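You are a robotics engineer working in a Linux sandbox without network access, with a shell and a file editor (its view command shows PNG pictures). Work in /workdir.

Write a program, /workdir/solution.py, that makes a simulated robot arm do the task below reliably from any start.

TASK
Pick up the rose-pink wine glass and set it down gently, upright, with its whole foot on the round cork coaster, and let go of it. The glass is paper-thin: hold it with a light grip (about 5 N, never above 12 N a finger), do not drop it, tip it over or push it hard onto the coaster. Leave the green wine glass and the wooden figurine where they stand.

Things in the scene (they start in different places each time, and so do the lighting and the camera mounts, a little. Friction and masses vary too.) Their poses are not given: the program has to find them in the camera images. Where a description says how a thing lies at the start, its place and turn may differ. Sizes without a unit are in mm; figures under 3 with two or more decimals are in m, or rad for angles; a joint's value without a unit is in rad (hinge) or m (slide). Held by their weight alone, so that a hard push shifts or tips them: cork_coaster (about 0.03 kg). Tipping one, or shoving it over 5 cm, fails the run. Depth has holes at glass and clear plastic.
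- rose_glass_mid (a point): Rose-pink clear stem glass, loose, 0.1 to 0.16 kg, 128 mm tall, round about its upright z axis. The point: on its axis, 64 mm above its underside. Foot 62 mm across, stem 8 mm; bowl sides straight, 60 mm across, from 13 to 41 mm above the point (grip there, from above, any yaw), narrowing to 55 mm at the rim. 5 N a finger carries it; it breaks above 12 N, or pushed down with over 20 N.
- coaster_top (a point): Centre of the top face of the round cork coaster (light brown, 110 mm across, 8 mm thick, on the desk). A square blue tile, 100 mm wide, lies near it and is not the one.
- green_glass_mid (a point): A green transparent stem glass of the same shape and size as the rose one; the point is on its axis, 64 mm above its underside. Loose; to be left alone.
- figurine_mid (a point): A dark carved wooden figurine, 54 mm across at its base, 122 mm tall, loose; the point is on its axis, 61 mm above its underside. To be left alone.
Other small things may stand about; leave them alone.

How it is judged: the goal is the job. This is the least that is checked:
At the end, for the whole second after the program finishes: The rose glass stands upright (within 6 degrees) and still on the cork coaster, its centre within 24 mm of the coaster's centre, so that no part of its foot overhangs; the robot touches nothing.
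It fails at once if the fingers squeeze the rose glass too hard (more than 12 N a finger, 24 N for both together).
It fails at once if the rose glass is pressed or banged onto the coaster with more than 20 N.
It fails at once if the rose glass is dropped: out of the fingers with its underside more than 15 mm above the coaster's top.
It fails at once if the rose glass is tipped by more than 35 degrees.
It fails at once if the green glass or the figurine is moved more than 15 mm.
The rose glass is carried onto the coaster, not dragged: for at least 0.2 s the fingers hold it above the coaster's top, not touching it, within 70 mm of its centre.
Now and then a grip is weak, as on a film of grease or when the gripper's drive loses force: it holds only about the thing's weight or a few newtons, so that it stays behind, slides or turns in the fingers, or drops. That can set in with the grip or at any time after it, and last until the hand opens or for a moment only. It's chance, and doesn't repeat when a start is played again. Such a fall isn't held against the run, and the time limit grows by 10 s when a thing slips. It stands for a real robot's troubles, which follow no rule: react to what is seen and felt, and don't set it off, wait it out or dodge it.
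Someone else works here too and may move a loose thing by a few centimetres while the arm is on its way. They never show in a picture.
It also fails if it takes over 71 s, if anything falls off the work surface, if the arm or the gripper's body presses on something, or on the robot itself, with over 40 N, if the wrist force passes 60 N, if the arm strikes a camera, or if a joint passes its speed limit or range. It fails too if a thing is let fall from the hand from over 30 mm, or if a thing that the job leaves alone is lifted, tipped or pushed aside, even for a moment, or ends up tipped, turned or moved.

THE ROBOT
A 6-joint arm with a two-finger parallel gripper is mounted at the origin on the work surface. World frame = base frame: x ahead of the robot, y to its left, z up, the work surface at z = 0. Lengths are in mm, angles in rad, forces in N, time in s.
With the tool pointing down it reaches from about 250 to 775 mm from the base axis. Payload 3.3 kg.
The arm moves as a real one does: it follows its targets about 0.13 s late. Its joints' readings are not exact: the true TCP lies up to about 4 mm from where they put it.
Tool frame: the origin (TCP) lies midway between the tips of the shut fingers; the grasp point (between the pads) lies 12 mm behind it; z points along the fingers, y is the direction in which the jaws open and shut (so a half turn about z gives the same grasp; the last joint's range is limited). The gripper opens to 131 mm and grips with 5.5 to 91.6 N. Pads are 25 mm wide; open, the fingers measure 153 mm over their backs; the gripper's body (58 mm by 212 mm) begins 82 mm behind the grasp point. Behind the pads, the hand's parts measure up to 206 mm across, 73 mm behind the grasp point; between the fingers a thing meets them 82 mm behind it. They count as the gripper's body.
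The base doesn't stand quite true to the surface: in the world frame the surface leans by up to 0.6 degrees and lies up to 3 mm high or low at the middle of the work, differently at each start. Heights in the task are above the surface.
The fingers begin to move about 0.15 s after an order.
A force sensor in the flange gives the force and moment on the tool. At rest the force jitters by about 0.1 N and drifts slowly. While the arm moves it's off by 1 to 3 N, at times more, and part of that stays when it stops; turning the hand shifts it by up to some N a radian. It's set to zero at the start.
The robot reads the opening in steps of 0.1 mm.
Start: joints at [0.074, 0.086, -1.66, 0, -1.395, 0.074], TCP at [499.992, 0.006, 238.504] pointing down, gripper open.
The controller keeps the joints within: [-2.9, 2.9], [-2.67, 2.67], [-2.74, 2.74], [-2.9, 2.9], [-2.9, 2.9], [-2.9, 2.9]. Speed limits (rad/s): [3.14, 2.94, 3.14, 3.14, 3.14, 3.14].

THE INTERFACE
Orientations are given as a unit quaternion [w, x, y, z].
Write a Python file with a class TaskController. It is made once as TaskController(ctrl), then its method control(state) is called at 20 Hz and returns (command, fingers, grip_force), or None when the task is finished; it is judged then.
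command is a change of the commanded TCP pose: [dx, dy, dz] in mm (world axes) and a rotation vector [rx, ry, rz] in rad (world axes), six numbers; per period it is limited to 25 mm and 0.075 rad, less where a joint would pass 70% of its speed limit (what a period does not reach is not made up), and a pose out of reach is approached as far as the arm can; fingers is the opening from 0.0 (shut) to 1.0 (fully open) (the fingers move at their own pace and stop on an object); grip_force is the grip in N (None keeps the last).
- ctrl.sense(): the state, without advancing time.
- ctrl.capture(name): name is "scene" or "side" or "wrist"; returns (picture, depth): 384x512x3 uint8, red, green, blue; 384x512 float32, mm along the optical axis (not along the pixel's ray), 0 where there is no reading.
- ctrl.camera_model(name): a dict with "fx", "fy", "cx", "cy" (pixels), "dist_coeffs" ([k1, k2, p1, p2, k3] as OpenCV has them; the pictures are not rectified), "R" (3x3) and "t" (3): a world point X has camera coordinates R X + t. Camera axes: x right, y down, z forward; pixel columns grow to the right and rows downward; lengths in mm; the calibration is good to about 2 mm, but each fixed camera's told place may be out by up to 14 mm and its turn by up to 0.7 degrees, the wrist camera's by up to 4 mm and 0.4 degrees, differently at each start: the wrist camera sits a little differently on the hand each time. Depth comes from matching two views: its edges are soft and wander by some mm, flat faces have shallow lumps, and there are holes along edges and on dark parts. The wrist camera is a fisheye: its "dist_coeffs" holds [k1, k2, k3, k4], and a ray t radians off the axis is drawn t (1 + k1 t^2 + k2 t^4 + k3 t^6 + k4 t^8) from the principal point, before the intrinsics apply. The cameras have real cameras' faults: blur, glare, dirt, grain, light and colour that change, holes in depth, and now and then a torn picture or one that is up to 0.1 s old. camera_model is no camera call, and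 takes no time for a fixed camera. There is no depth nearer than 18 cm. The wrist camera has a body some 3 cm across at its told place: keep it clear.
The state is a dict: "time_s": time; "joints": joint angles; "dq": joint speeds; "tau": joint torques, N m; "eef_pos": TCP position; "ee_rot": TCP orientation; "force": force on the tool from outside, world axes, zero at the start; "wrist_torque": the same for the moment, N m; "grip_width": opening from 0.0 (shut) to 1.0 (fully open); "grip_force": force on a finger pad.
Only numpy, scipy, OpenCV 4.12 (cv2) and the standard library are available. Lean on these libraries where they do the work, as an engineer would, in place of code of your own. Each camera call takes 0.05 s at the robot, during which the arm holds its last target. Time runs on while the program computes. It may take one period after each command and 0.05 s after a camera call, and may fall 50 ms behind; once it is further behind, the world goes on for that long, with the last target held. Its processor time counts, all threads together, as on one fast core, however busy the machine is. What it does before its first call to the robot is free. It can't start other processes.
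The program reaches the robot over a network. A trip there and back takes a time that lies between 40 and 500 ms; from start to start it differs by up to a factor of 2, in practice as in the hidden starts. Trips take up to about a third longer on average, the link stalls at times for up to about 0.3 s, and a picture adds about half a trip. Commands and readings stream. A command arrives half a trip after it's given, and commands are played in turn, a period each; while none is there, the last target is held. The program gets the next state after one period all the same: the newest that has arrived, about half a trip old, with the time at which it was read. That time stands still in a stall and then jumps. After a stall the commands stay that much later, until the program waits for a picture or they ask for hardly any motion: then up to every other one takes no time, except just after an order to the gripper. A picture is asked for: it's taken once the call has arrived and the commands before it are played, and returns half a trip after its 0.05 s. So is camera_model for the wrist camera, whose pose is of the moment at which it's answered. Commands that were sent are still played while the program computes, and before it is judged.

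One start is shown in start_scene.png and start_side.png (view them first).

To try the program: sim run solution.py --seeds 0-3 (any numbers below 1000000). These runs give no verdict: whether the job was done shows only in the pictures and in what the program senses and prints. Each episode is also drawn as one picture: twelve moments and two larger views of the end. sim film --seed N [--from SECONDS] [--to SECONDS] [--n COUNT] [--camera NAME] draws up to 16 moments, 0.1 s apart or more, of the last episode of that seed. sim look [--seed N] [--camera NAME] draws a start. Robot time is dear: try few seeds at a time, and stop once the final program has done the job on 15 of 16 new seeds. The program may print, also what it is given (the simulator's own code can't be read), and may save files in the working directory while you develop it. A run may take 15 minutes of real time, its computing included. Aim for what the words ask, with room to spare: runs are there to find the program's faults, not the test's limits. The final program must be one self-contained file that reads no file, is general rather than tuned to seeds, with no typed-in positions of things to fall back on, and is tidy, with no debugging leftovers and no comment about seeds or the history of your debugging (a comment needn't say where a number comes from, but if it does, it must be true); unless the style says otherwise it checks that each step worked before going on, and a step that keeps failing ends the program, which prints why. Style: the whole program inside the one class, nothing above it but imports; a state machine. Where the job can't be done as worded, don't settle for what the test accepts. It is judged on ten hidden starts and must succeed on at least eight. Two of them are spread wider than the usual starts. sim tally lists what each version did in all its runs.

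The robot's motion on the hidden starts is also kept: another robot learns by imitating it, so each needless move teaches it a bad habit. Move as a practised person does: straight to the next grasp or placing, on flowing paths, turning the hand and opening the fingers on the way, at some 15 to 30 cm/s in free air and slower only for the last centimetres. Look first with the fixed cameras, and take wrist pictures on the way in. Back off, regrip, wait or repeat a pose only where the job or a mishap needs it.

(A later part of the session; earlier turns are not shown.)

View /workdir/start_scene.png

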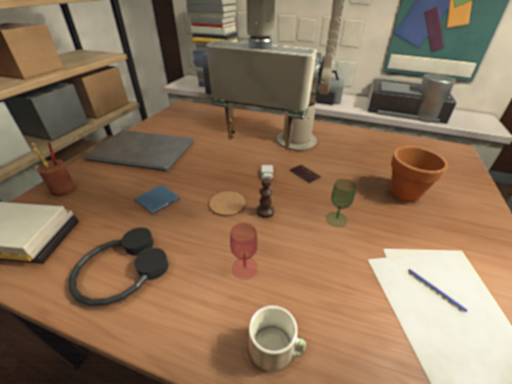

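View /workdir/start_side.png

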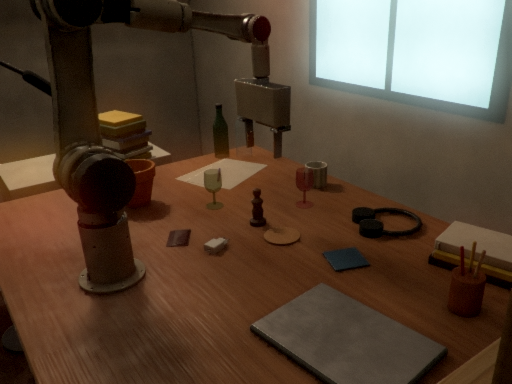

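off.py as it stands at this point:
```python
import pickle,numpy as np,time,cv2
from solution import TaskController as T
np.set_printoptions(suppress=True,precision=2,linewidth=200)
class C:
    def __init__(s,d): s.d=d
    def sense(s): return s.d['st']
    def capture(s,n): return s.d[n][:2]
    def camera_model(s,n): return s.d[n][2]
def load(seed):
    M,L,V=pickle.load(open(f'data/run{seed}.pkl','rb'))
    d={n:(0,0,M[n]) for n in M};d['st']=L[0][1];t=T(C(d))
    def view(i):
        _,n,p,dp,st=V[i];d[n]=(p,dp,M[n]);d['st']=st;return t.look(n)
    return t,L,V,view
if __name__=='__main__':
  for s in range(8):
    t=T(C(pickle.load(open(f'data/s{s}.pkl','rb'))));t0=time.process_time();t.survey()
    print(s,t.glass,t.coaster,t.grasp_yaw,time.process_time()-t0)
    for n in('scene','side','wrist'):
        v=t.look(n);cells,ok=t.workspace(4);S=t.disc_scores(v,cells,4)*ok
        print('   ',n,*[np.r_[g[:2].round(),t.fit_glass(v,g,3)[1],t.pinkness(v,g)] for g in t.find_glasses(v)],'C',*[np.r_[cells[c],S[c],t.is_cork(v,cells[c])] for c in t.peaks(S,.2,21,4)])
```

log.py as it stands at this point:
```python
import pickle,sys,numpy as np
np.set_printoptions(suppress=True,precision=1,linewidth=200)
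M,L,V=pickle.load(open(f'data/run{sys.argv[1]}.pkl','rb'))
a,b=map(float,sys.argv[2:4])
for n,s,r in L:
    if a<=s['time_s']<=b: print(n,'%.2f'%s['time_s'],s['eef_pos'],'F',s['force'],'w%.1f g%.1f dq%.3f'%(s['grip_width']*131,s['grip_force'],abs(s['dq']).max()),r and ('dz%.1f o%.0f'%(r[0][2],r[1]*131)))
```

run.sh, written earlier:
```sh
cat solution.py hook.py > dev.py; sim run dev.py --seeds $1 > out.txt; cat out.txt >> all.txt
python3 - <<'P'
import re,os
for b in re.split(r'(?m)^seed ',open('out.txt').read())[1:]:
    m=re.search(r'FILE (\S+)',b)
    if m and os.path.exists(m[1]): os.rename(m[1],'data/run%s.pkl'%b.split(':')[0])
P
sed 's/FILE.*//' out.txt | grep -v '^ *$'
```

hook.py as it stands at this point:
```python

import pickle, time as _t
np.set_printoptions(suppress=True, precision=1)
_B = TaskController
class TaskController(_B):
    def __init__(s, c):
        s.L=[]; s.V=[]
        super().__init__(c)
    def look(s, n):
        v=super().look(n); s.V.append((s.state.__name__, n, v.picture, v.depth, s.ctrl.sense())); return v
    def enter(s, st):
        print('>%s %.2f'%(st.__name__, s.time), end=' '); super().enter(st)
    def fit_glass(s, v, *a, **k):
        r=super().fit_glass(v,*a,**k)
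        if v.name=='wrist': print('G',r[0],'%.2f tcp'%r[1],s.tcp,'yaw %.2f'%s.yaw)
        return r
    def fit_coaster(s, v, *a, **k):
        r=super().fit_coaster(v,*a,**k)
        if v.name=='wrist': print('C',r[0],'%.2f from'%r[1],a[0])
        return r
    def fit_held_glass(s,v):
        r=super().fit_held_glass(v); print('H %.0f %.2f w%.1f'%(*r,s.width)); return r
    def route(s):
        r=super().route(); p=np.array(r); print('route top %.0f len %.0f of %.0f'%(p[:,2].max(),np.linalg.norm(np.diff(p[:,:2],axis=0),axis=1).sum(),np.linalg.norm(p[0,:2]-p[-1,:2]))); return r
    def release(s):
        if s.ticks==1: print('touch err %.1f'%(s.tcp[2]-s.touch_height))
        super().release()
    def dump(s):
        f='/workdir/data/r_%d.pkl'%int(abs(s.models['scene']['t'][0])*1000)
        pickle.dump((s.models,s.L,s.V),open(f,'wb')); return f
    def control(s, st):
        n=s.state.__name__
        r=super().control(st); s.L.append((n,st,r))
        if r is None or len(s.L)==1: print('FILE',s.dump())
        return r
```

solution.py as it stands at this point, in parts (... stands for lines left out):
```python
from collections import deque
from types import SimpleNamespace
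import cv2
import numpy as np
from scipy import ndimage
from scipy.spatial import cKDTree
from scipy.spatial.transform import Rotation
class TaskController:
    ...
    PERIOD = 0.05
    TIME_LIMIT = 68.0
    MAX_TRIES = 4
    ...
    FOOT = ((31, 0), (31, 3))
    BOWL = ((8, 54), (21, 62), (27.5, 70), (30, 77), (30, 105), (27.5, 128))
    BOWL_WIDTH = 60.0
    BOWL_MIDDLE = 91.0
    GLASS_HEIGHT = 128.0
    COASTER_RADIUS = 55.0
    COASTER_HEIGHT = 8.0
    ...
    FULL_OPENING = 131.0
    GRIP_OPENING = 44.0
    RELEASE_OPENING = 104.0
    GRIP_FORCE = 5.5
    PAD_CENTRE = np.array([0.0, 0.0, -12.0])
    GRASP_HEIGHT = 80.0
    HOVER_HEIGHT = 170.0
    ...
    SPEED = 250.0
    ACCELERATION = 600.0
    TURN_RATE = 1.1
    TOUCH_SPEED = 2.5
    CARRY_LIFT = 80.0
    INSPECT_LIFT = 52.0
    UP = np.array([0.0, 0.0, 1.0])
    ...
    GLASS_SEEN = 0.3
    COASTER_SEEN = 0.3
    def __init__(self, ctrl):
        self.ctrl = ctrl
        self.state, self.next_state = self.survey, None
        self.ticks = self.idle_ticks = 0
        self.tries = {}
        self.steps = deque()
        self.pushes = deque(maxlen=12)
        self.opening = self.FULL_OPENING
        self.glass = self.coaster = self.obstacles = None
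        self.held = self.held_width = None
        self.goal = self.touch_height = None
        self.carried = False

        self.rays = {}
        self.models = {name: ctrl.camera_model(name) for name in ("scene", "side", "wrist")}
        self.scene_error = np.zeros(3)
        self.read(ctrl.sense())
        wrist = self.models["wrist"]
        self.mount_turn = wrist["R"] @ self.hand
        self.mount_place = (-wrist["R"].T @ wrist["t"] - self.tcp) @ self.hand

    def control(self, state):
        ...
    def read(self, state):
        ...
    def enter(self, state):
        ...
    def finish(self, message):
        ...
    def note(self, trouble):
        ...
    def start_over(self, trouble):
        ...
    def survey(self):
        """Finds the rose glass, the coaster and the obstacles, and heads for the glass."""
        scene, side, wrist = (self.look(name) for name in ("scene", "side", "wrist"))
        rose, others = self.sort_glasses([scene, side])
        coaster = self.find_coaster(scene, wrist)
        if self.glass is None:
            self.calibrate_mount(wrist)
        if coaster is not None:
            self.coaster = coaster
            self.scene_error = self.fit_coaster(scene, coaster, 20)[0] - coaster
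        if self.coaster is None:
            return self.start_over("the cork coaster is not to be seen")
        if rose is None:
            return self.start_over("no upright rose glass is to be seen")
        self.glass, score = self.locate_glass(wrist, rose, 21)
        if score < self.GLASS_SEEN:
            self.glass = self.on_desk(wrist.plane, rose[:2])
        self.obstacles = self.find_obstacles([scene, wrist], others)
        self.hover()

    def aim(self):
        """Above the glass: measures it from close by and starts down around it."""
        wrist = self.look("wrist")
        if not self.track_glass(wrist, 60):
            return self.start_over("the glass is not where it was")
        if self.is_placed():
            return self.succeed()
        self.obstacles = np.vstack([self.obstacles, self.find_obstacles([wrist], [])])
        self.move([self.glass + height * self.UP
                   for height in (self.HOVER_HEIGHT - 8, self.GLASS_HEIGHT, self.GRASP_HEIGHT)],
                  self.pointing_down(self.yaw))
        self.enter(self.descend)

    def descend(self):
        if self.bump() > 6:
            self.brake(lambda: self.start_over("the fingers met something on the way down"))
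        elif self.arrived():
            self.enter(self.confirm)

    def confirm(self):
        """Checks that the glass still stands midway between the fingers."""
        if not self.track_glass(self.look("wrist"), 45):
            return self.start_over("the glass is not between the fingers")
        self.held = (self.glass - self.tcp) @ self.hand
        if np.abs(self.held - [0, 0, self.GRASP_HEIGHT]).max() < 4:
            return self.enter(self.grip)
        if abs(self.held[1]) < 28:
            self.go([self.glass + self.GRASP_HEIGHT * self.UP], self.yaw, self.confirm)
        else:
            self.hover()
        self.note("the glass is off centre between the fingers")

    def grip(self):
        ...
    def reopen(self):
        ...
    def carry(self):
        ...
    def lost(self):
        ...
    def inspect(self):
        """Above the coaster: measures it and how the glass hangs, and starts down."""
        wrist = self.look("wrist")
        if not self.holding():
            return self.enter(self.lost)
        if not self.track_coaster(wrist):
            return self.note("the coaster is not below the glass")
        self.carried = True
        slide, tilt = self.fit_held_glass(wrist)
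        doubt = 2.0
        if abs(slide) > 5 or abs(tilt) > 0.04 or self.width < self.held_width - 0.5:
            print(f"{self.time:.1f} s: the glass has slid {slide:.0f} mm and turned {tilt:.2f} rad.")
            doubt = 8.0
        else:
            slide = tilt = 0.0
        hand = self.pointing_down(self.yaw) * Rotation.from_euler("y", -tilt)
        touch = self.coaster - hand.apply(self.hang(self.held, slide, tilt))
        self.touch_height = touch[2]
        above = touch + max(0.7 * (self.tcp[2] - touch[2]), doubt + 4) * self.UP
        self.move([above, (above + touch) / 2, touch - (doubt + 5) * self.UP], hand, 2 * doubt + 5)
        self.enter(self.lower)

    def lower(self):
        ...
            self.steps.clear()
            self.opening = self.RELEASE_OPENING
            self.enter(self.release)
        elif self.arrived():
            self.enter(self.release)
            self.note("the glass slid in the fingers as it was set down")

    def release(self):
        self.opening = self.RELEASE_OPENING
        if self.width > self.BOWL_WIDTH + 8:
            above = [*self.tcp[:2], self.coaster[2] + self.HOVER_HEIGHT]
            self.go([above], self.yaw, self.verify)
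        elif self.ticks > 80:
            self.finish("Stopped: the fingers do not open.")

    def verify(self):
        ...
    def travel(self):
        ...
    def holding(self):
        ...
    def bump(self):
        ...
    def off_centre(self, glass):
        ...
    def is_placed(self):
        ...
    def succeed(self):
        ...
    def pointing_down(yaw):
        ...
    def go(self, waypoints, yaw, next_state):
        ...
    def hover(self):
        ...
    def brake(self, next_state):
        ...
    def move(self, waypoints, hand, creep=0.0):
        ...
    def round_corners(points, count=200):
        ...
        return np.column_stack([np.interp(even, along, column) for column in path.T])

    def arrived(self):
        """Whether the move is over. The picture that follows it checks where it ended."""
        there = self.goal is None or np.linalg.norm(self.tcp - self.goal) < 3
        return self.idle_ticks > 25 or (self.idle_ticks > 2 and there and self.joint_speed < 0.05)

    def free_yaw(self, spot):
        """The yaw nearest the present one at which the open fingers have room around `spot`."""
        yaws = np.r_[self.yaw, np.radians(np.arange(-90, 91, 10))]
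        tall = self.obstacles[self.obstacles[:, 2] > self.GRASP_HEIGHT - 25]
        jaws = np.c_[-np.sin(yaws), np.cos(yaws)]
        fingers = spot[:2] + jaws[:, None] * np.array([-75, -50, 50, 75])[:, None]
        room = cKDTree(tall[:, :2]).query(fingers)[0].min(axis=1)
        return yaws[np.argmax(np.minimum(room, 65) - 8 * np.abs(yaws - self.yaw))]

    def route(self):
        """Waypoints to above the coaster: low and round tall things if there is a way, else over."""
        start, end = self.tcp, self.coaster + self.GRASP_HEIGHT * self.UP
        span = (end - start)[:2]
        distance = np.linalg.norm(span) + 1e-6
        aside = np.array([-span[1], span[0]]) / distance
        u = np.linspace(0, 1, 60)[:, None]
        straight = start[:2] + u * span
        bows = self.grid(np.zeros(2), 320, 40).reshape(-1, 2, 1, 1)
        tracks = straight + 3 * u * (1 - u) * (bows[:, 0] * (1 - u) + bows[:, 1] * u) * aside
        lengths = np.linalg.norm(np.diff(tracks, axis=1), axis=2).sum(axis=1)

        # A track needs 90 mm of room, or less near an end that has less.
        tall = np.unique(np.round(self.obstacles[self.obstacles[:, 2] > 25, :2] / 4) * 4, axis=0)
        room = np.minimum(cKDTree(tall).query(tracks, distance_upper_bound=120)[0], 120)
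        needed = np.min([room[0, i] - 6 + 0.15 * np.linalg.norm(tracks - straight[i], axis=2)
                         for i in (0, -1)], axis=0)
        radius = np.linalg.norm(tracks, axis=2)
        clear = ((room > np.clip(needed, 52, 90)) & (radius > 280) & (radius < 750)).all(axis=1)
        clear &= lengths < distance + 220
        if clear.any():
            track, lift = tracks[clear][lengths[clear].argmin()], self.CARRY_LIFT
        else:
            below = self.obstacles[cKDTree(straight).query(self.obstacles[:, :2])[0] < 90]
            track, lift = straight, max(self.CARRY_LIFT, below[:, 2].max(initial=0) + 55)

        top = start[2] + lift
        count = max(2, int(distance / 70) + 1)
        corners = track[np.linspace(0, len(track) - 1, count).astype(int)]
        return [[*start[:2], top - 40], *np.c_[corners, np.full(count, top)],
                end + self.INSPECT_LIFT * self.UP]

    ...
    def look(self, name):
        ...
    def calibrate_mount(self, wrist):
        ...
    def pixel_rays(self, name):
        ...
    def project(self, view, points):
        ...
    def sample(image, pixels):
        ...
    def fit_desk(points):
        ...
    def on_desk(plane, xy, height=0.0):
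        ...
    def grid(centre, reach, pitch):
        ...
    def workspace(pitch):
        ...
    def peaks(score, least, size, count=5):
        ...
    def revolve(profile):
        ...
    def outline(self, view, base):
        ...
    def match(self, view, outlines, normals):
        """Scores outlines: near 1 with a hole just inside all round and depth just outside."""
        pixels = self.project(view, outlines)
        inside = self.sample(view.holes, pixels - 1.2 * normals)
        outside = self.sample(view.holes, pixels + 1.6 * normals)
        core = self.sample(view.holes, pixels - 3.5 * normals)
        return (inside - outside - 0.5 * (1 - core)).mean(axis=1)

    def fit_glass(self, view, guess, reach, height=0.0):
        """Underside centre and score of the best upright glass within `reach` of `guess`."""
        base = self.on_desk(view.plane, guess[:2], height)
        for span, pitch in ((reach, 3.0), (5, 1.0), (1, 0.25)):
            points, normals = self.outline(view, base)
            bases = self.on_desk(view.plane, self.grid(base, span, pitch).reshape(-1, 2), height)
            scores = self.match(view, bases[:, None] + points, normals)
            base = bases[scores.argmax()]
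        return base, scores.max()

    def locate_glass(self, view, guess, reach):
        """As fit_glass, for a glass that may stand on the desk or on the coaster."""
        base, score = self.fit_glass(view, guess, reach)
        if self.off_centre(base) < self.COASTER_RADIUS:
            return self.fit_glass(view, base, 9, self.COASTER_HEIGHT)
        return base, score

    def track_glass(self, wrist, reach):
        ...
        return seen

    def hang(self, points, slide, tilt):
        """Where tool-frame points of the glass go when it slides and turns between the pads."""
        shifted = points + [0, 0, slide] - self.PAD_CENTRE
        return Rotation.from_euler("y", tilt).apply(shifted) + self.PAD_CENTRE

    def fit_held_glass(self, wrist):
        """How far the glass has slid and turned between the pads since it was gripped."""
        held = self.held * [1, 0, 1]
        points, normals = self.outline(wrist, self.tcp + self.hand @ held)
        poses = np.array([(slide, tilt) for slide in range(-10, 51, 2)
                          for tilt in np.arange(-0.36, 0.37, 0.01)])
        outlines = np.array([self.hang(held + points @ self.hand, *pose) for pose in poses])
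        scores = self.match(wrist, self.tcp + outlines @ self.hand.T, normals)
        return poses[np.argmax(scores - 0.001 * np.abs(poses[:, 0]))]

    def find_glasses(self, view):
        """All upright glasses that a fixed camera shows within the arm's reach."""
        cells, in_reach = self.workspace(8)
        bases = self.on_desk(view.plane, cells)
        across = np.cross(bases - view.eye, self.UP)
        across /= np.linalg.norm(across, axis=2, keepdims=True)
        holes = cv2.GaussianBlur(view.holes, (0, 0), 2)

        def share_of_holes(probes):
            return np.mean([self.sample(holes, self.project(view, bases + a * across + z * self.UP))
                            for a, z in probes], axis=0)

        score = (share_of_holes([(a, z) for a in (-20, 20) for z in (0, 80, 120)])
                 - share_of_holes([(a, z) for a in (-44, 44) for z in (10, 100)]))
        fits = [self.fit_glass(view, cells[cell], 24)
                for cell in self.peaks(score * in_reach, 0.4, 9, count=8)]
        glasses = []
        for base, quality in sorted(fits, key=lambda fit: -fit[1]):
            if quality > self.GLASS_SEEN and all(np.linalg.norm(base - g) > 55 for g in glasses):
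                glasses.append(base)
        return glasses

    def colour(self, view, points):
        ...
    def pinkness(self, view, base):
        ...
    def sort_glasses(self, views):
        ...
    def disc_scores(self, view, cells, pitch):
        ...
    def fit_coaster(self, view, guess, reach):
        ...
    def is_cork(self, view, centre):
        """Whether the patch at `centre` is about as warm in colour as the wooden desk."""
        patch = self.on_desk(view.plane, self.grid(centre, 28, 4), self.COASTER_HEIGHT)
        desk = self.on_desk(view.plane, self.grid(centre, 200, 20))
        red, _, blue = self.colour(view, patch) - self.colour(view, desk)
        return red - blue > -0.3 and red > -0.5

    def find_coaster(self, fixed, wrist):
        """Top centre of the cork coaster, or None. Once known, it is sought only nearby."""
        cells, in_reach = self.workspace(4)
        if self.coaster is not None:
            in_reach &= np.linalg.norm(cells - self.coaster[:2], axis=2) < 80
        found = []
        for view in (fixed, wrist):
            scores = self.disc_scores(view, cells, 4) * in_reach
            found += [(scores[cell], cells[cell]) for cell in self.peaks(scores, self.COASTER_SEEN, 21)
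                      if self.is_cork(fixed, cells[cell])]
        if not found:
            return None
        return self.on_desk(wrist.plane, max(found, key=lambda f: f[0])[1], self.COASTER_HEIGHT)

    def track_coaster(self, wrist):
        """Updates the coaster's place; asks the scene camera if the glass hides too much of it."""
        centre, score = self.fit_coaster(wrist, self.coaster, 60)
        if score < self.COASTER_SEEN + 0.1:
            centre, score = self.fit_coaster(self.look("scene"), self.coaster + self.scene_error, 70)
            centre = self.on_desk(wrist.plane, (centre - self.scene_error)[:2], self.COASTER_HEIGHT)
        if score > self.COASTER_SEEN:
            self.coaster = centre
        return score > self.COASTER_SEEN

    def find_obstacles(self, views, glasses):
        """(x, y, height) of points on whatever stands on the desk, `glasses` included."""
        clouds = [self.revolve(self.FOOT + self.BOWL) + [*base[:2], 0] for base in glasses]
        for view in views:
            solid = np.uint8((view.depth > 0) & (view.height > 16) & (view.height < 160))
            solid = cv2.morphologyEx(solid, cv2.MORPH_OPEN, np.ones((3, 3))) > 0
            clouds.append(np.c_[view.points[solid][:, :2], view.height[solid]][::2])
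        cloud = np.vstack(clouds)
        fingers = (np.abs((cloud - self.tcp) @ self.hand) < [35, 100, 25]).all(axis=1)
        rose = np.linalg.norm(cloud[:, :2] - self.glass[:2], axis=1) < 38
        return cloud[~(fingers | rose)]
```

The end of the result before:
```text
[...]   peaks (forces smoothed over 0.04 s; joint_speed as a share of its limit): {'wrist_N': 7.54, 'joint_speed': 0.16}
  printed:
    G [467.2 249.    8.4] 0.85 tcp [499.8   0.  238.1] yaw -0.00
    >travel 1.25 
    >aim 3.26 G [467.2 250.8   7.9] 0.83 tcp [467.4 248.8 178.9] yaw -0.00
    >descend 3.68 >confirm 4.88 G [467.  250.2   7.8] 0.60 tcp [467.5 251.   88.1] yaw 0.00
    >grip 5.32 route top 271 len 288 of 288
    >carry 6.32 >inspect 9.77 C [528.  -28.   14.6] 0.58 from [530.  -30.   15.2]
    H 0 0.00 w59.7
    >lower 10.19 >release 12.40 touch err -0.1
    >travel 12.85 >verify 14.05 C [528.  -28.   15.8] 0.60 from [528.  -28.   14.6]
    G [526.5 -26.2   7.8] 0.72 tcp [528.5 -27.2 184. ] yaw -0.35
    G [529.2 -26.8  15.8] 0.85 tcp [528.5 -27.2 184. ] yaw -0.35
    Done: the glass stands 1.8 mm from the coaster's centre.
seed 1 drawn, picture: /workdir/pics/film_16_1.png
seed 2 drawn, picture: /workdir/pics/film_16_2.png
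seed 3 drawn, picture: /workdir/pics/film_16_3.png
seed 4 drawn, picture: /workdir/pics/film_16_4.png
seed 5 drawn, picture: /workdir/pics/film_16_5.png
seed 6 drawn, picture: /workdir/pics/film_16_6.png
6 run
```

```bash
cd /workdir; cat > t3.py <<'E'
from off import *
import sys
tiles=[]
for s in sys.argv[1:]:
    t,L,V,view=load(s);t.calibrate_mount(view(2))
    N=[v[0] for v in V];i=N.index('inspect');v0=view(i-1)
    g=t.fit_glass(v0,t.tcp,20)[0];t.held=(g-t.tcp)@t.hand
    for j in (i-1,i):
        v=view(j);held=t.held*[1,j<i,1];X,n=t.outline(v,t.tcp+t.hand@held);out=[]
        for sl in (-8,-4,0,4,8,12,16,24,36):
            tl=np.arange(-.15,.15,.005);O=np.array([t.hang(held+X@t.hand,sl,a) for a in tl]);S=t.match(v,t.tcp+O@t.hand.T,n);out.append('%d:%.3f(%.3f)'%(sl,S.max(),tl[S.argmax()]))
        print(s,N[j],*out)
        im=cv2.resize(np.uint8(v.depth>0)[160:250,220:320]*200,None,fx=3,fy=3,interpolation=0);im=np.dstack([im]*3)
        for q in (t.project(v,t.tcp+t.hand@held+X)-[220,160])*3+1: cv2.circle(im,tuple(np.round(q).astype(int)),1,(0,0,255),-1)
        tiles.append(im)
cv2.imwrite('m.png',np.vstack([np.hstack(tiles[::2]),np.hstack(tiles[1::2])]))
E
python3 t3.py 1 2 3 4 5 6; python3 log.py 4 5.2 6.7;python3 log.py 3 10.3 12.3; sim film --seed 4 --from 5.4 --to 7 --n 12 --camera side
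```

View /workdir/m.png

```text
1 confirm -8:0.547(0.010) -4:0.584(0.005) 0:0.597(0.000) 4:0.575(-0.010) 8:0.553(-0.015) 12:0.520(-0.025) 16:0.489(-0.030) 24:0.457(-0.040) 36:0.404(-0.055)
1 inspect -8:0.382(0.025) -4:0.402(0.015) 0:0.413(0.005) 4:0.416(-0.005) 8:0.414(-0.010) 12:0.414(-0.015) 16:0.406(-0.020) 24:0.390(-0.030) 36:0.350(-0.045)
2 confirm -8:0.509(0.015) -4:0.561(0.010) 0:0.624(0.000) 4:0.632(-0.010) 8:0.590(-0.015) 12:0.558(-0.020) 16:0.526(-0.025) 24:0.468(-0.035) 36:0.417(-0.050)
2 inspect -8:0.381(0.020) -4:0.399(0.015) 0:0.423(0.010) 4:0.436(0.000) 8:0.439(-0.010) 12:0.440(-0.015) 16:0.443(-0.020) 24:0.412(-0.035) 36:0.385(-0.045)
3 confirm -8:0.537(0.015) -4:0.594(0.005) 0:0.598(0.000) 4:0.585(-0.010) 8:0.553(-0.015) 12:0.527(-0.020) 16:0.491(-0.025) 24:0.449(-0.035) 36:0.400(-0.050)
3 inspect -8:0.352(0.025) -4:0.374(0.015) 0:0.401(0.010) 4:0.398(0.000) 8:0.395(-0.005) 12:0.406(-0.015) 16:0.393(-0.020) 24:0.368(-0.030) 36:0.354(-0.040)
4 confirm -8:0.530(0.015) -4:0.547(0.005) 0:0.565(-0.005) 4:0.543(-0.010) 8:0.522(-0.015) 12:0.491(-0.020) 16:0.459(-0.030) 24:0.421(-0.040) 36:0.399(-0.050)
4 inspect -8:0.389(0.015) -4:0.403(0.005) 0:0.423(0.000) 4:0.426(-0.010) 8:0.418(-0.015) 12:0.414(-0.020) 16:0.407(-0.025) 24:0.384(-0.035) 36:0.364(-0.050)
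5 confirm -8:0.443(0.015) -4:0.468(0.010) 0:0.492(0.000) 4:0.481(-0.005) 8:0.472(-0.015) 12:0.455(-0.020) 16:0.438(-0.025) 24:0.409(-0.035) 36:0.363(-0.045)
5 inspect -8:0.356(0.020) -4:0.371(0.010) 0:0.381(0.000) 4:0.391(-0.005) 8:0.398(-0.010) 12:0.409(-0.015) 16:0.402(-0.020) 24:0.387(-0.030) 36:0.353(-0.045)
6 confirm -8:0.499(0.015) -4:0.569(0.005) 0:0.604(-0.005) 4:0.593(-0.010) 8:0.570(-0.015) 12:0.542(-0.020) 16:0.511(-0.025) 24:0.470(-0.035) 36:0.424(-0.050)
6 inspect -8:0.361(0.015) -4:0.401(0.005) 0:0.425(0.000) 4:0.415(-0.010) 8:0.410(-0.015) 12:0.423(-0.020) 16:0.421(-0.025) 24:0.394(-0.035) 36:0.377(-0.050)
grip 5.20 [495.3 158.7  81.2] F [ 3.9 -1.5  0.2] w65.2 g0.0 dq0.002 dz0.0 o50
grip 5.25 [495.3 158.7  81.2] F [ 3.9 -1.4  0.1] w62.8 g0.0 dq0.002 dz0.0 o48
grip 5.30 [495.3 158.7  81.2] F [ 3.9 -1.4  0. ] w60.7 g0.0 dq0.001 dz0.0 o46
grip 5.35 [495.2 158.7  81.2] F [ 4.1 -1.6 -0.1] w59.7 g5.5 dq0.002 dz0.5 o44
carry 5.40 [495.2 158.7  81.2] F [ 4.  -1.4 -0.2] w59.7 g5.5 dq0.001 dz1.0 o44
carry 5.45 [495.2 158.7  81.2] F [ 3.8 -1.3 -0.5] w59.7 g5.5 dq0.002 dz2.3 o44
carry 5.50 [495.2 158.7  81.2] F [ 4.  -1.6 -0. ] w59.7 g5.5 dq0.001 dz3.5 o44
carry 5.55 [495.3 158.7  81.2] F [ 3.9 -1.6  0.1] w59.7 g4.9 dq0.001 dz5.2 o44
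carry 5.60 [495.2 158.7  81.2] F [ 4.  -1.1  0.1] w59.7 g4.8 dq0.001 dz6.7 o44
carry 5.65 [495.2 158.7  81.2] F [ 4.3 -1.5 -0.3] w59.7 g4.8 dq0.001 dz8.2 o44
carry 5.70 [495.3 158.7  81.2] F [ 4.1 -1.5 -0. ] w59.7 g4.8 dq0.002 dz9.2 o44
carry 5.75 [494.4 158.4  81.4] F [ 5.2 -1.2 -1. ] w59.7 g4.8 dq0.125 dz9.2 o44
carry 5.80 [492.6 157.7  83.3] F [ 4.  -1.9 -1.4] w59.7 g4.8 dq0.216 dz8.2 o44
carry 5.85 [491.7 157.3  87.7] F [ 2.6 -2.2 -2.5] w59.7 g4.8 dq0.256 dz6.7 o44
carry 5.90 [492.2 157.5  94.7] F [ 2.9 -2.4 -1.9] w59.7 g4.8 dq0.304 dz5.4 o44
carry 5.95 [493.1 157.9 103.5] F [ 3.3 -2.2 -1.8] w59.6 g4.7 dq0.335 dz4.3 o44
carry 6.00 [494.1 158.3 113. ] F [ 4.1 -2.9 -0.8] w54.8 g4.1 dq0.352 dz3.5 o44
carry 6.05 [494.8 158.5 122.3] F [ 4.7 -1.6 -0.8] w54.7 g4.7 dq0.340 dz2.7 o44
carry 6.10 [495.2 158.6 130.7] F [ 3.4 -0.7  0.2] w54.0 g4.3 dq0.305 dz1.9 o44
carry 6.15 [495.4 158.2 138. ] F [ 4.2 -1.1 -0.6] w47.5 g0.0 dq0.266 dz0.8 o44
travel 6.20 [495.6 157.  144.1] F [4.2 0.  0.9] w45.2 g0.0 dq0.223 dz0.2 o44
travel 6.25 [495.7 154.7 149. ] F [ 3.4 -0.7  0.4] w44.4 g0.0 dq0.179 dz0.0 o44
travel 6.30 [495.8 151.  152.8] F [ 3.2 -0.8  0.5] w44.2 g0.0 dq0.170 dz0.0 o44
travel 6.35 [496.  145.8 155.8] F [ 2.1 -1.3 -0.6] w44.1 g0.0 dq0.216 dz0.0 o44
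travel 6.40 [496.9 139.7 158.7] F [ 4.3 -1.7  0.3] w44.1 g0.0 dq0.246 dz0.0 o44
travel 6.45 [498.3 133.4 161.1] F [ 4.2 -1.9 -0.3] w44.0 g0.0 dq0.244 dz0.0 o44
travel 6.50 [498.9 127.3 162.4] F [ 4.  -1.3  0.2] w44.0 g0.0 dq0.211 dz0.0 o44
travel 6.55 [498.7 122.3 162.5] F [ 4.9 -2.5  0.4] w44.0 g0.0 dq0.150 dz0.0 o44
travel 6.60 [498.1 119.1 162.1] F [ 4.  -2.1  0.1] w44.0 g0.0 dq0.081 dz0.0 o44
travel 6.65 [497.6 117.4 161.6] F [ 3.9 -2.3  0.1] w44.0 g0.0 dq0.042 dz0.0 o44
lost 6.70 [497.2 116.8 161.2] F [ 4.2 -2.1 -0.4] w44.0 g0.0 dq0.022 dz0.0 o131
lower 10.31 [ 575.5 -153.7  105.1] F [-1.2 -0.9 -1.7] w59.7 g5.5 dq0.154 dz-0.8 o44
lower 10.36 [ 575.4 -153.7  101.3] F [-0.5 -0.7 -2. ] w59.7 g5.5 dq0.126 dz-0.6 o44
lower 10.41 [ 575.5 -153.8   98.5] F [-0.3 -0.2 -2.4] w59.7 g5.5 dq0.103 dz-0.5 o44
lower 10.46 [ 575.8 -153.8   96.5] F [-1.1 -0.5 -1.5] w59.7 g5.5 dq0.082 dz-0.4 o44
lower 10.51 [ 576.  -153.9   95. ] F [-0.4  0.  -1.1] w59.7 g5.5 dq0.065 dz-0.3 o44
lower 10.56 [ 576.2 -153.9   93.9] F [-0.   0.4 -1.4] w59.7 g5.5 dq0.051 dz-0.2 o44
lower 10.61 [ 576.3 -153.9   93. ] F [ 0.1 -0.3 -1.5] w59.7 g5.5 dq0.040 dz-0.2 o44
lower 10.66 [ 576.4 -153.9   92.2] F [-0.2 -0.2 -1.5] w59.7 g5.5 dq0.032 dz-0.2 o44
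lower 10.71 [ 576.4 -153.9   91.6] F [ 0.2 -0.2 -1.3] w59.7 g5.5 dq0.022 dz-0.1 o44
lower 10.76 [ 576.5 -153.9   91.1] F [-0.1 -0.1 -1.8] w59.7 g5.5 dq0.019 dz-0.1 o44
lower 10.81 [ 576.4 -153.9   90.6] F [-0.2  0.  -1.3] w59.7 g5.5 dq0.015 dz-0.1 o44
lower 10.86 [ 576.4 -153.9   90.3] F [ 0.2  0.  -1.4] w59.7 g5.5 dq0.011 dz-0.1 o44
lower 10.91 [ 576.4 -153.9   90. ] F [ 0.1 -0.3 -1. ] w59.7 g5.5 dq0.011 dz-0.1 o44
lower 10.96 [ 576.4 -153.9   89.7] F [-0.3 -0.1 -1. ] w59.7 g5.5 dq0.006 dz-0.1 o44
lower 11.01 [ 576.4 -153.9   89.6] F [ 0.2  0.2 -1.3] w59.7 g5.5 dq0.007 dz-0.1 o44
lower 11.06 [ 576.4 -153.9   89.4] F [-0.4  0.  -1. ] w59.7 g5.5 dq0.006 dz-0.1 o44
lower 11.11 [ 576.4 -153.9   89.2] F [-0.1 -0.2 -1.2] w59.7 g5.5 dq0.005 dz-0.1 o44
lower 11.16 [ 576.3 -153.9   89.1] F [-0.  -0.1 -1.3] w59.7 g5.5 dq0.005 dz-0.1 o44
lower 11.21 [ 576.3 -153.9   89. ] F [ 0.2 -0.  -1.2] w59.7 g5.5 dq0.004 dz-0.1 o44
lower 11.26 [ 576.3 -153.9   88.8] F [ 0.  -0.2 -1.3] w59.7 g5.5 dq0.004 dz-0.1 o44
lower 11.31 [ 576.3 -153.9   88.7] F [ 0.1 -0.1 -1.5] w59.7 g5.5 dq0.006 dz-0.1 o44
lower 11.36 [ 576.3 -153.9   88.5] F [-0.2 -0.1 -1.4] w59.7 g5.5 dq0.004 dz-0.1 o44
lower 11.41 [ 576.3 -153.9   88.4] F [ 0.   0.1 -1.3] w59.7 g5.5 dq0.006 dz-0.1 o44
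lower 11.46 [ 576.3 -153.9   88.3] F [-0.2 -0.3 -1.5] w59.7 g5.5 dq0.003 dz-0.1 o44
lower 11.51 [ 576.3 -153.9   88.1] F [-0.3 -0.  -1.6] w59.7 g5.5 dq0.007 dz-0.1 o44
lower 11.56 [ 576.3 -153.9   88. ] F [-0.2 -0.1 -1.7] w59.7 g5.5 dq0.004 dz-0.1 o44
lower 11.61 [ 576.3 -153.9   87.9] F [-0.1  0.  -1.3] w59.7 g5.5 dq0.004 dz-0.1 o44
lower 11.66 [ 576.3 -153.9   87.8] F [-0.1 -0.1 -1.2] w59.7 g5.5 dq0.005 dz-0.1 o44
lower 11.71 [ 576.3 -153.9   87.6] F [-0.3  0.4 -1.1] w59.7 g5.5 dq0.004 dz-0.1 o44
lower 11.76 [ 576.4 -153.9   87.6] F [-0.2  0.5  0.8] w59.7 g5.5 dq0.002 dz0.0 o104
release 11.81 [ 576.4 -153.9   87.6] F [-0.5  0.8  0.9] w59.7 g5.5 dq0.001 dz0.0 o104
release 11.86 [ 576.5 -153.9   87.6] F [-0.4  0.7  0.9] w59.7 g5.5 dq0.005 dz0.0 o104
release 11.91 [ 576.5 -153.9   87.6] F [-0.4  0.6  1.1] w59.7 g5.5 dq0.004 dz0.0 o104
release 11.96 [ 576.6 -153.9   87.5] F [-1.   1.4  3.7] w59.7 g5.5 dq0.003 dz0.0 o104
release 12.01 [ 576.5 -154.    87.5] F [-1.2  1.5  6.8] w59.7 g5.5 dq0.001 dz0.0 o104
release 12.06 [ 576.5 -153.9   87.5] F [-1.3  1.7  7.2] w59.7 g5.5 dq0.001 dz0.0 o104
release 12.11 [ 576.6 -154.    87.5] F [0.5 0.5 1.1] w60.1 g0.0 dq0.010 dz0.0 o104
release 12.16 [ 576.6 -154.    87.2] F [ 0.  -0.1 -0.5] w66.2 g0.0 dq0.015 dz0.0 o104
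release 12.21 [ 576.4 -153.9   86.7] F [-0.5  0.1 -0. ] w76.0 g0.0 dq0.007 dz0.3 o104
travel 12.26 [ 576.2 -153.9   86.5] F [ 0.1 -0.1  0.1] w87.0 g0.0 dq0.003 dz1.0 o104
picture: /workdir/pics/part_0_4.png
```

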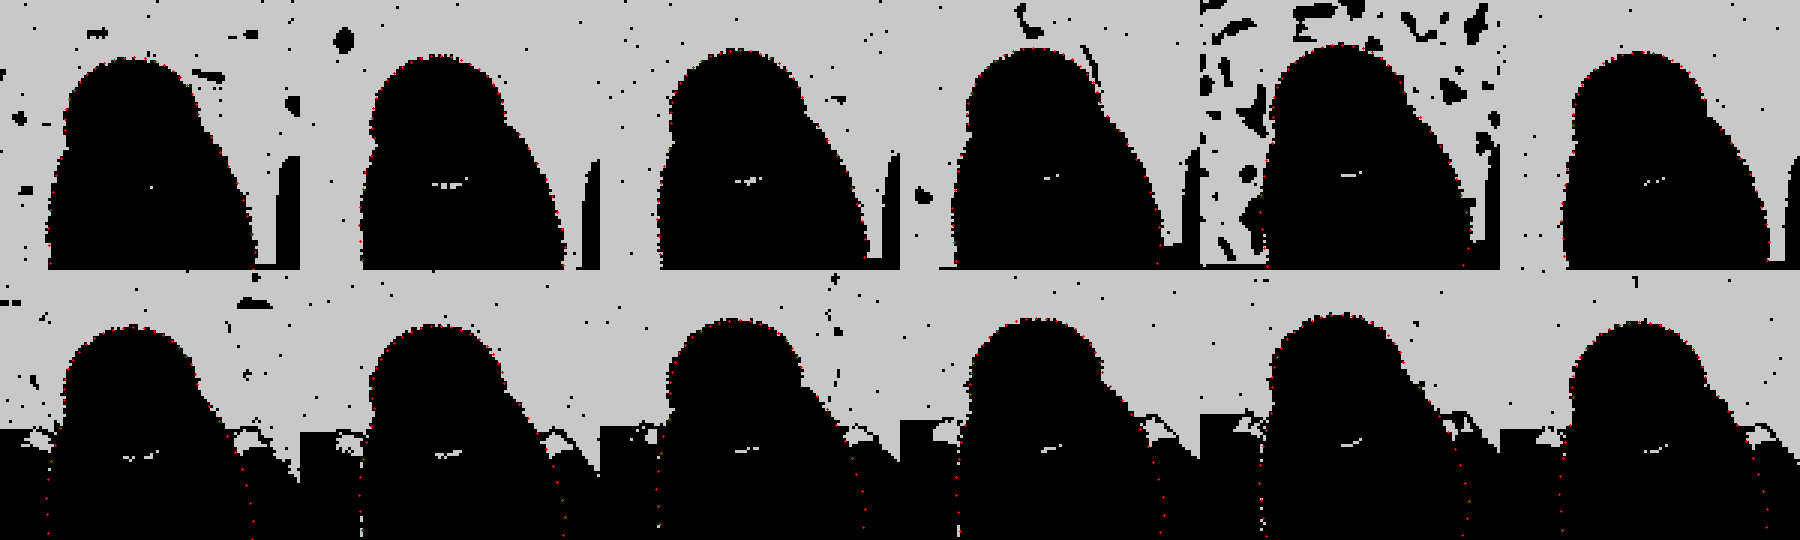

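```bash
cd /workdir; cat > ed2.py <<'E'
s=open('solution.py').read()
def between(a,b,new):
    global s
    i=s.index(a);j=s.index(b,i);s=s[:i]+new+s[j:]
def rep(a,b):
    global s
    assert s.count(a)==1,a
    s=s.replace(a,b)
between('        rose, others = self.sort_glasses','    def aim(','''        if self.coaster is None:
            self.calibrate_mount(wrist)
        self.find_coaster(scene, wrist)
        if self.coaster is None:
            return self.start_over("the cork coaster is not to be seen")
        rose, self.other_glasses = self.sort_glasses([scene, side])
        if rose is None:
            return self.start_over("no upright rose glass is to be seen")
        self.glass, score = self.locate_glass(wrist, rose, 21)
        if score < self.GLASS_SEEN:
            self.glass = self.on_desk(wrist.plane, rose[:2])
        self.obstacles = np.vstack([self.solid_points(scene) - self.scene_error * [1, 1, 0],
                                    self.solid_points(wrist), *self.other_glass_points(wrist)])
        self.hover()

''')
rep('''np.vstack([self.obstacles, self.find_obstacles([wrist], [])])''','''np.vstack([self.obstacles, self.solid_points(wrist),
                                    *self.other_glass_points(wrist)])''')
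rep('''        self.move([self.glass + height * self.UP
''','''        if self.finger_room(self.glass, np.array([self.yaw]))[0] < 28:
            if self.free_yaw(self.glass) != self.yaw:
                self.hover()
                return self.note("something stands where a finger would go")
        self.move([self.glass + height * self.UP
''')
between('        slide, tilt = self.fit_held','    def release(','''        slide, tilt = self.measure_slip(wrist)
        doubt = 5.0 if slide or tilt else 1.3
        hand = self.pointing_down(self.yaw) * Rotation.from_euler("y", -tilt)
        touch = self.coaster - hand.apply(self.hang(self.held, slide, tilt))
        self.touch_height = touch[2]
        gap = self.tcp[2] - touch[2]
        if gap < 3:
            return self.enter(self.release)
        heights = (0.7 * gap, 0.35 * gap, -doubt - 5)
        self.move([touch + height * self.UP for height in heights], hand, creep=2 * doubt + 5)
        self.enter(self.lower)

    def lower(self):
        """Creeps down until the coaster is felt to take the glass."""
        gap = self.tcp[2] - self.touch_height
        if not self.holding():
            self.brake(self.lost)
        elif gap < 10 and self.bump() > (1.7 if gap < 4 else 3):
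            # The target has run on during the link's delay; taking that back unloads the glass.
            self.steps = deque([np.r_[0.6 * self.UP, 0, 0, 0]])
            self.opening = self.RELEASE_OPENING
            self.enter(self.release)
        elif self.bump() > 5 or self.arrived():
            self.steps.clear()
            self.brake(self.inspect)
            self.note("the coaster was not felt where expected")

''')
between('    def free_yaw(','    def route(','''    def finger_room(self, spot, yaws):
        """For each yaw, how far the open fingers around `spot` are from anything tall."""
        tall = self.obstacles[self.obstacles[:, 2] > self.GRASP_HEIGHT - 25, :2]
        tall = tall[np.linalg.norm(tall - spot[:2], axis=1) > 38]
        jaws = np.c_[-np.sin(yaws), np.cos(yaws)]
        fingers = spot[:2] + jaws[:, None] * np.array([-75, -50, 50, 75])[:, None]
        return cKDTree(tall).query(fingers)[0].min(axis=1)

    def free_yaw(self, spot):
        """The yaw nearest the present one that leaves the fingers room around `spot`."""
        yaws = np.r_[self.yaw, np.radians(np.arange(-90, 91, 10))]
        merit = np.minimum(self.finger_room(spot, yaws), 60) - 10 * np.abs(yaws - self.yaw)
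        return yaws[merit.argmax()]

''')
between('        # A track needs','        else:\n            below','''        # The foot needs 58 mm from the track to anything tall, or less near an end that has less.
        tall = np.unique(np.round(self.obstacles[self.obstacles[:, 2] > 30, :2] / 4) * 4, axis=0)
        tall = tall[np.linalg.norm(tall - start[:2], axis=1) > 38]
        room = np.minimum(cKDTree(tall).query(tracks, distance_upper_bound=85)[0], 85)
        needed = np.min([room[0, i] - 4 + 0.15 * np.linalg.norm(tracks - straight[i], axis=2)
                         for i in (0, -1)], axis=0)
        radius = np.linalg.norm(tracks, axis=2)
        clear = ((room > np.clip(needed, 42, 58)) & (radius > 280) & (radius < 760)).all(axis=1)
        clear &= lengths < distance + 220
        if clear.any():
            costs = lengths - 3 * room.min(axis=1) - 3 * room.mean(axis=1)
            track, lift = tracks[clear][costs[clear].argmin()], self.CARRY_LIFT
''')
between('    def fit_held_glass(','    def find_glasses(','''    def held_scores(self, view, poses, error=0.0):
        """How well the held glass matches a view at each (slide, tilt) between the pads."""
        held = self.held * [1, 0, 1]
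        points, normals = self.outline(view, self.tcp + self.hand @ held)
        outlines = np.array([self.hang(held + points @ self.hand, *pose) for pose in poses])
        return self.match(view, self.tcp + error + outlines @ self.hand.T, normals)

    def measure_slip(self, wrist):
        """How far the glass has slid and turned between the pads since it was gripped.

        The wrist camera shows whether the foot has shifted at all. It cannot tell a
        slide from a turn, so the scene camera is asked for that.
        """
        tilts = np.arange(-0.36, 0.36, 0.005)

        def best_tilt(slide):
            return tilts[self.held_scores(wrist, [(slide, tilt) for tilt in tilts]).argmax()]

        if abs(best_tilt(0)) < 0.012 and self.width > self.held_width - 0.5:
            return 0.0, 0.0
        scene = self.look("scene")
        across = np.cross(self.tcp - scene.eye, self.UP)
        across /= np.linalg.norm(across)
        poses = [(slide, best_tilt(slide)) for slide in range(-10, 51, 2)]
        scores = np.max([self.held_scores(scene, poses, self.scene_error + shift * across)
                         for shift in range(-6, 7, 2)], axis=0)
        slide, tilt = poses[np.argmax(scores + self.held_scores(wrist, poses))]
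        return slide * (abs(slide) > 3), tilt * (abs(tilt) > 0.03)

''')
between('    def find_coaster(','    def track_coaster(','''    def find_coaster(self, scene, wrist):
        """Finds the coaster (only nearby, once known) and by it the scene camera's error."""
        cells, allowed = self.workspace(4)
        if self.coaster is not None:
            allowed &= np.linalg.norm(cells - self.coaster[:2], axis=2) < 80
        found = []
        for view in (scene, wrist):
            scores = self.disc_scores(view, cells, 4) * allowed
            peaks = self.peaks(scores, self.COASTER_SEEN, 21)
            found += [(scores[cell], cells[cell]) for cell in peaks if self.is_cork(scene, cells[cell])]
        if not found:
            return
        guess = max(found, key=lambda candidate: candidate[0])[1]
        far, far_score = self.fit_coaster(scene, guess, 25)
        near, near_score = self.fit_coaster(wrist, guess, 25)
        if near_score < self.COASTER_SEEN:
            near = self.on_desk(wrist.plane, (far - self.scene_error)[:2], self.COASTER_HEIGHT)
        if far_score > self.COASTER_SEEN:
            self.scene_error = far - near
        self.coaster = near

''')
s=s[:s.index('    def find_obstacles(')]+'''    def solid_points(self, view):
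        """(x, y, height) of points on the opaque things that stand on the desk."""
        solid = np.uint8((view.depth > 0) & (view.height > 16) & (view.height < 160))
        solid = cv2.morphologyEx(solid, cv2.MORPH_OPEN, np.ones((3, 3))) > 0
        points = view.points[solid]
        fingers = (np.abs((points - self.tcp) @ self.hand) < [40, 100, 30]).all(axis=1)
        return np.c_[points[:, :2], view.height[solid]][~fingers]

    def other_glass_points(self, wrist):
        """The same for each glass that is to be left alone, as the wrist camera now sees it."""
        for base in self.other_glasses:
            seen, score = self.fit_glass(wrist, base, 45)
            if score > self.GLASS_SEEN and np.linalg.norm(seen - self.glass) > 55:
                base = seen
            yield self.revolve(self.FOOT + self.BOWL) + base * [1, 1, 0]
'''
rep('''self.brake(lambda: self.start_over("the fingers met something on the way down"))''','self.brake(self.blocked)')
rep('''    def confirm(self):''','''    def blocked(self):
        self.start_over("the fingers met something on the way down")

    def confirm(self):''')
rep("        self.held = self.held_width = None","        self.other_glasses = []\n        self.held = self.held_width = None")
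open('solution.py','w').write(s)
h=open('hook.py').read().replace('fit_held_glass','measure_slip')
h=h.replace("def fit_glass(","def locate_glass(").replace("super().fit_glass(","super().locate_glass(")
open('hook.py','w').write(h)
E
python3 ed2.py; sed -i "s/grep -v '^ \*\$'/grep -v -e '^ *\$' -e drawn/" run.sh; bash run.sh 5-12
```

```text
seed 5: ran (16.72 s, 0.21 s of it while the program computed)
  peaks (forces smoothed over 0.04 s; joint_speed as a share of its limit): {'wrist_N': 8.11, 'joint_speed': 0.23}
  printed:
    C [ 427.  -244.     6.3] 0.50 from [ 430. -250.]
    G [390.5 367.2   2.5] 0.45 tcp [499.8   0.  238.1] yaw 0.00
    >travel 1.20 
    >aim 3.76 G [384.5 368.5   2.9] 0.79 tcp [390.8 366.9 173. ] yaw -0.00
    >descend 4.17 >confirm 5.38 G [384.5 369.    2.5] 0.50 tcp [384.6 368.9  83.2] yaw 0.00
    >grip 5.79 route top 163 len 629 of 614
    >carry 6.79 >inspect 10.79 C [ 423.  -247.     5.1] 0.51 from [ 427.  -244.     6.3]
    H 0 0.00 w59.9
    >lower 11.21 >release 13.26 touch err -0.4
    >travel 13.71 >verify 14.91 C [ 424.  -247.     6.4] 0.56 from [ 423.  -247.     5.1]
    G [ 424.  -247.     6.4] 0.82 tcp [ 422.9 -247.2  174.9] yaw 0.00
    Done: the glass stands 0.0 mm from the coaster's centre.
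seed 6: ran (15.11 s, 0.29 s of it while the program computed)
  peaks (forces smoothed over 0.04 s; joint_speed as a share of its limit): {'wrist_N': 7.68, 'joint_speed': 0.15}
  printed:
    C [528.  -28.   15.2] 0.88 from [530. -30.]
    G [467.2 249.    8.4] 0.85 tcp [499.8   0.  238.1] yaw -0.00
    >travel 1.25 
    >aim 3.34 G [467.2 250.8   7.9] 0.84 tcp [467.4 248.8 178.9] yaw -0.00
    >descend 3.77 >confirm 4.97 G [467.2 250.2   7.8] 0.59 tcp [467.5 251.   88.2] yaw 0.00
    >grip 5.40 route top 168 len 309 of 285
    >carry 6.40 >inspect 9.10 C [528.  -29.   14.8] 0.60 from [528.  -28.   15.2]
    H 0 0.00 w59.7
    >lower 9.53 >release 11.57 touch err -0.3
    >travel 12.03 >verify 13.22 C [528.  -28.   15.8] 0.56 from [528.  -29.   14.8]
    G [528.8 -28.   15.8] 0.85 tcp [528.2 -28.6 184.5] yaw -0.17
    Done: the glass stands 0.8 mm from the coaster's centre.
seed 7: ran (14.44 s, 0.29 s of it while the program computed)
  peaks (forces smoothed over 0.04 s; joint_speed as a share of its limit): {'wrist_N': 7.2, 'joint_speed': 0.21}
  printed:
    C [ 519.  -130.    12.3] 0.86 from [ 518. -130.]
    G [477.8 346.2   6.8] 0.79 tcp [499.8   0.  238.1] yaw -0.00
    >travel 0.80 
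    >aim 3.07 G [478.8 346.5   7.9] 0.84 tcp [477.9 345.8 177.7] yaw -0.00
    >descend 3.36 >confirm 4.46 G [478.8 346.8   7.2] 0.58 tcp [479.1 347.1  87.8] yaw 0.00
    >grip 4.76 route top 167 len 574 of 479
    >carry 5.71 >inspect 9.41 C [ 519.  -134.    11.2] 0.59 from [ 519.  -130.    12.3]
    H 0 0.00 w59.7
    >lower 9.95 >release 11.28 touch err 2.4
    >travel 11.68 >verify 12.78 C [ 519. -134.   12.] 0.52 from [ 519.  -134.    11.2]
    G [ 520. -134.   12.] 0.84 tcp [ 519.  -133.7  180.3] yaw -0.00
    Done: the glass stands 1.0 mm from the coaster's centre.
seed 8: ran (27.02 s, 0.58 s of it while the program computed)
  peaks (forces smoothed over 0.04 s; joint_speed as a share of its limit): {'wrist_N': 6.93, 'joint_speed': 0.17}; upsets: ['rose_glass was moved 16 mm at 2.1 s']
  printed:
    C [ 534.  -270.    11.4] 0.82 from [ 534. -270.]
    G [436.8  48.8   1.9] 0.85 tcp [499.7   0.  238.1] yaw -0.00
    >travel 1.07 
    >aim 2.44 G [446.2  59.5   1.7] 0.85 tcp [437.1  48.7 172.3] yaw -0.00
    >descend 2.82 >confirm 4.07 G [446.2  59.8   1.8] 0.60 tcp [446.4  59.8  82.2] yaw 0.00
    >grip 4.44 route top 162 len 341 of 341
    >carry 5.44 >travel 6.24 >lost 6.79 >survey 6.84 6.8 s: the glass slipped out of the fingers.
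    C [ 534.  -273.    11.4] 0.85 from [ 534. -274.]
    G [445.2  59.    1.9] 0.85 tcp [457.   18.7 161.2] yaw -0.00
    >travel 7.87 >aim 8.93 G [444.8  59.2   2. ] 0.86 tcp [445.3  59.1 171.9] yaw -0.00
    >descend 9.31 >confirm 10.46 G [444.5  59.5   1.4] 0.60 tcp [444.9  59.5  82.4] yaw -0.00
    >grip 10.84 route top 162 len 344 of 344
    >carry 11.84 >travel 12.64 >lost 13.19 >survey 13.24 13.2 s: the glass slipped out of the fingers.
    C [ 534.  -272.    11.4] 0.84 from [ 534. -274.]
    G [443.2  59.    1.9] 0.85 tcp [455.6  18.7 161.4] yaw -0.00
    >travel 14.27 >aim 15.37 G [442.8  58.8   2. ] 0.84 tcp [443.3  58.8 171.9] yaw -0.00
    >descend 15.74 >confirm 16.89 G [442.8  59.2   1.5] 0.62 tcp [443.   58.7  82.5] yaw 0.00
    >grip 17.27 route top 162 len 343 of 343
    >carry 18.27 >inspect 21.12 C [ 535.  -275.     9.7] 0.59 from [ 534.  -272.    11.4]
    H 0 0.00 w59.7
    >lower 21.49 >release 23.59 touch err -0.6
    >travel 24.04 >verify 25.19 C [ 535.  -275.    10.5] 0.59 from [ 535.  -275.     9.7]
    G [ 535.5 -276.5   10.5] 0.75 tcp [ 535.  -275.7  179.3] yaw 0.00
    Done: the glass stands 1.6 mm from the coaster's centre.
seed 9: ran (14.92 s, 0.26 s of it while the program computed)
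  peaks (forces smoothed over 0.04 s; joint_speed as a share of its limit): {'wrist_N': 3.3, 'joint_speed': 0.2}; upsets: ['rose_glass was moved 22 mm at 2.7 s']
  printed:
    C [ 495.  -266.    12.9] 0.84 from [ 494. -266.]
    G [464.8 343.5   1.4] 0.83 tcp [499.8   0.  238.1] yaw -0.00
    >travel 0.79 
    >aim 3.10 G [444.8 337.2   2.4] 0.81 tcp [464.9 343.1 172.1] yaw -0.00
    >descend 3.39 >confirm 4.59 G [443.5 337.2   1.8] 0.61 tcp [445.3 338.1  83. ] yaw 0.00
    >grip 4.88 route top 162 len 634 of 606
    >carry 5.83 >inspect 9.68 C [ 494.  -268.    11.4] 0.58 from [ 495.  -266.    12.9]
    H 0 0.00 w59.7
    >lower 9.97 >release 11.78 touch err -0.7
    >travel 12.12 >verify 13.22 C [ 494.  -269.    12.3] 0.60 from [ 494.  -268.    11.4]
    G [ 495.2 -267.    12.3] 0.81 tcp [ 495.3 -267.1  180.5] yaw -0.00
    Done: the glass stands 2.4 mm from the coaster's centre.
seed 10: ran (14.98 s, 0.23 s of it while the program computed)
  peaks (forces smoothed over 0.04 s; joint_speed as a share of its limit): {'wrist_N': 2.86, 'joint_speed': 0.21}
  printed:
    C [ 530.  -276.     6.2] 0.84 from [ 530. -274.]
    G [415.  301.2   2.2] 0.54 tcp [499.8   0.  238.1] yaw -0.00
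    >travel 0.92 
    >aim 3.14 G [417.2 297.2   1.8] 0.84 tcp [415.2 300.9 172.8] yaw -0.00
    >descend 3.47 >confirm 4.57 G [417.2 296.8   1.8] 0.58 tcp [417.5 297.9  82.1] yaw -0.00
    >grip 4.90 route top 162 len 619 of 584
    >carry 5.85 >inspect 9.75 C [ 532.  -282.     6.3] 0.60 from [ 530.  -276.     6.2]
    H 0 0.00 w59.7
    >lower 10.07 >release 11.72 touch err 0.1
    >travel 12.12 >verify 13.22 C [ 532. -281.    7.] 0.59 from [ 532.  -282.     6.3]
    G [ 532.2 -280.5    7. ] 0.86 tcp [ 531.9 -280.6  175.6] yaw -0.00
    Done: the glass stands 0.6 mm from the coaster's centre.
seed 11: ran (14.11 s, 0.25 s of it while the program computed)
  peaks (forces smoothed over 0.04 s; joint_speed as a share of its limit): {'wrist_N': 9.07, 'joint_speed': 0.15}
  printed:
    C [ 428.  -185.     6.1] 0.55 from [ 434. -186.]
    G [545.2 -21.8  -3. ] 0.85 tcp [499.8   0.  238.1] yaw -0.00
    >travel 1.26 
    >aim 2.65 G [548.2 -20.8  -3.5] 0.82 tcp [545.5 -21.7 167.7] yaw 0.17
    >descend 3.09 >confirm 4.29 G [548.5 -19.8  -3.1] 0.57 tcp [548.4 -21.4  76.5] yaw 0.17
    >grip 4.72 route top 156 len 204 of 204
    >carry 5.78 >inspect 8.07 C [ 431.  -186.     4.9] 0.61 from [ 428.  -185.     6.1]
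    H 0 0.00 w59.7
    >lower 8.51 >release 10.56 touch err -0.4
    >travel 11.01 >verify 12.21 C [ 431.  -186.     5.5] 0.59 from [ 431.  -186.     4.9]
    G [ 431.  -188.     5.6] 0.82 tcp [ 430.7 -187.4  174.6] yaw 0.17
    Done: the glass stands 2.0 mm from the coaster's centre.
seed 12: ran (15.17 s, 0.22 s of it while the program computed)
  peaks (forces smoothed over 0.04 s; joint_speed as a share of its limit): {'wrist_N': 4.2, 'joint_speed': 0.23}
  printed:
    C [ 507.  -239.    13.1] 0.79 from [ 506. -238.]
    G [530.2 357.    3.6] 0.77 tcp [499.8   0.  238.1] yaw -0.00
    >travel 0.96 
    >aim 3.38 G [527.8 356.    3.5] 0.72 tcp [530.5 356.7 174.5] yaw -0.00
    >descend 3.72 >confirm 4.82 G [528.2 355.8   3.5] 0.54 tcp [527.9 356.3  83.5] yaw 0.00
    >grip 5.16 route top 163 len 685 of 596
    >carry 6.11 >inspect 10.21 C [ 507.  -243.    13.2] 0.58 from [ 507.  -239.    13.1]
    H 0 0.00 w59.7
    >lower 10.55 >release 11.95 touch err 0.5
    >travel 12.35 >verify 13.45 C [ 507.  -243.    13.9] 0.51 from [ 507.  -243.    13.2]
    G [ 506.8 -241.8   13.9] 0.72 tcp [ 505.8 -242.2  182.5] yaw -0.00
    Done: the glass stands 1.3 mm from the coaster's centre.
8 run
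```

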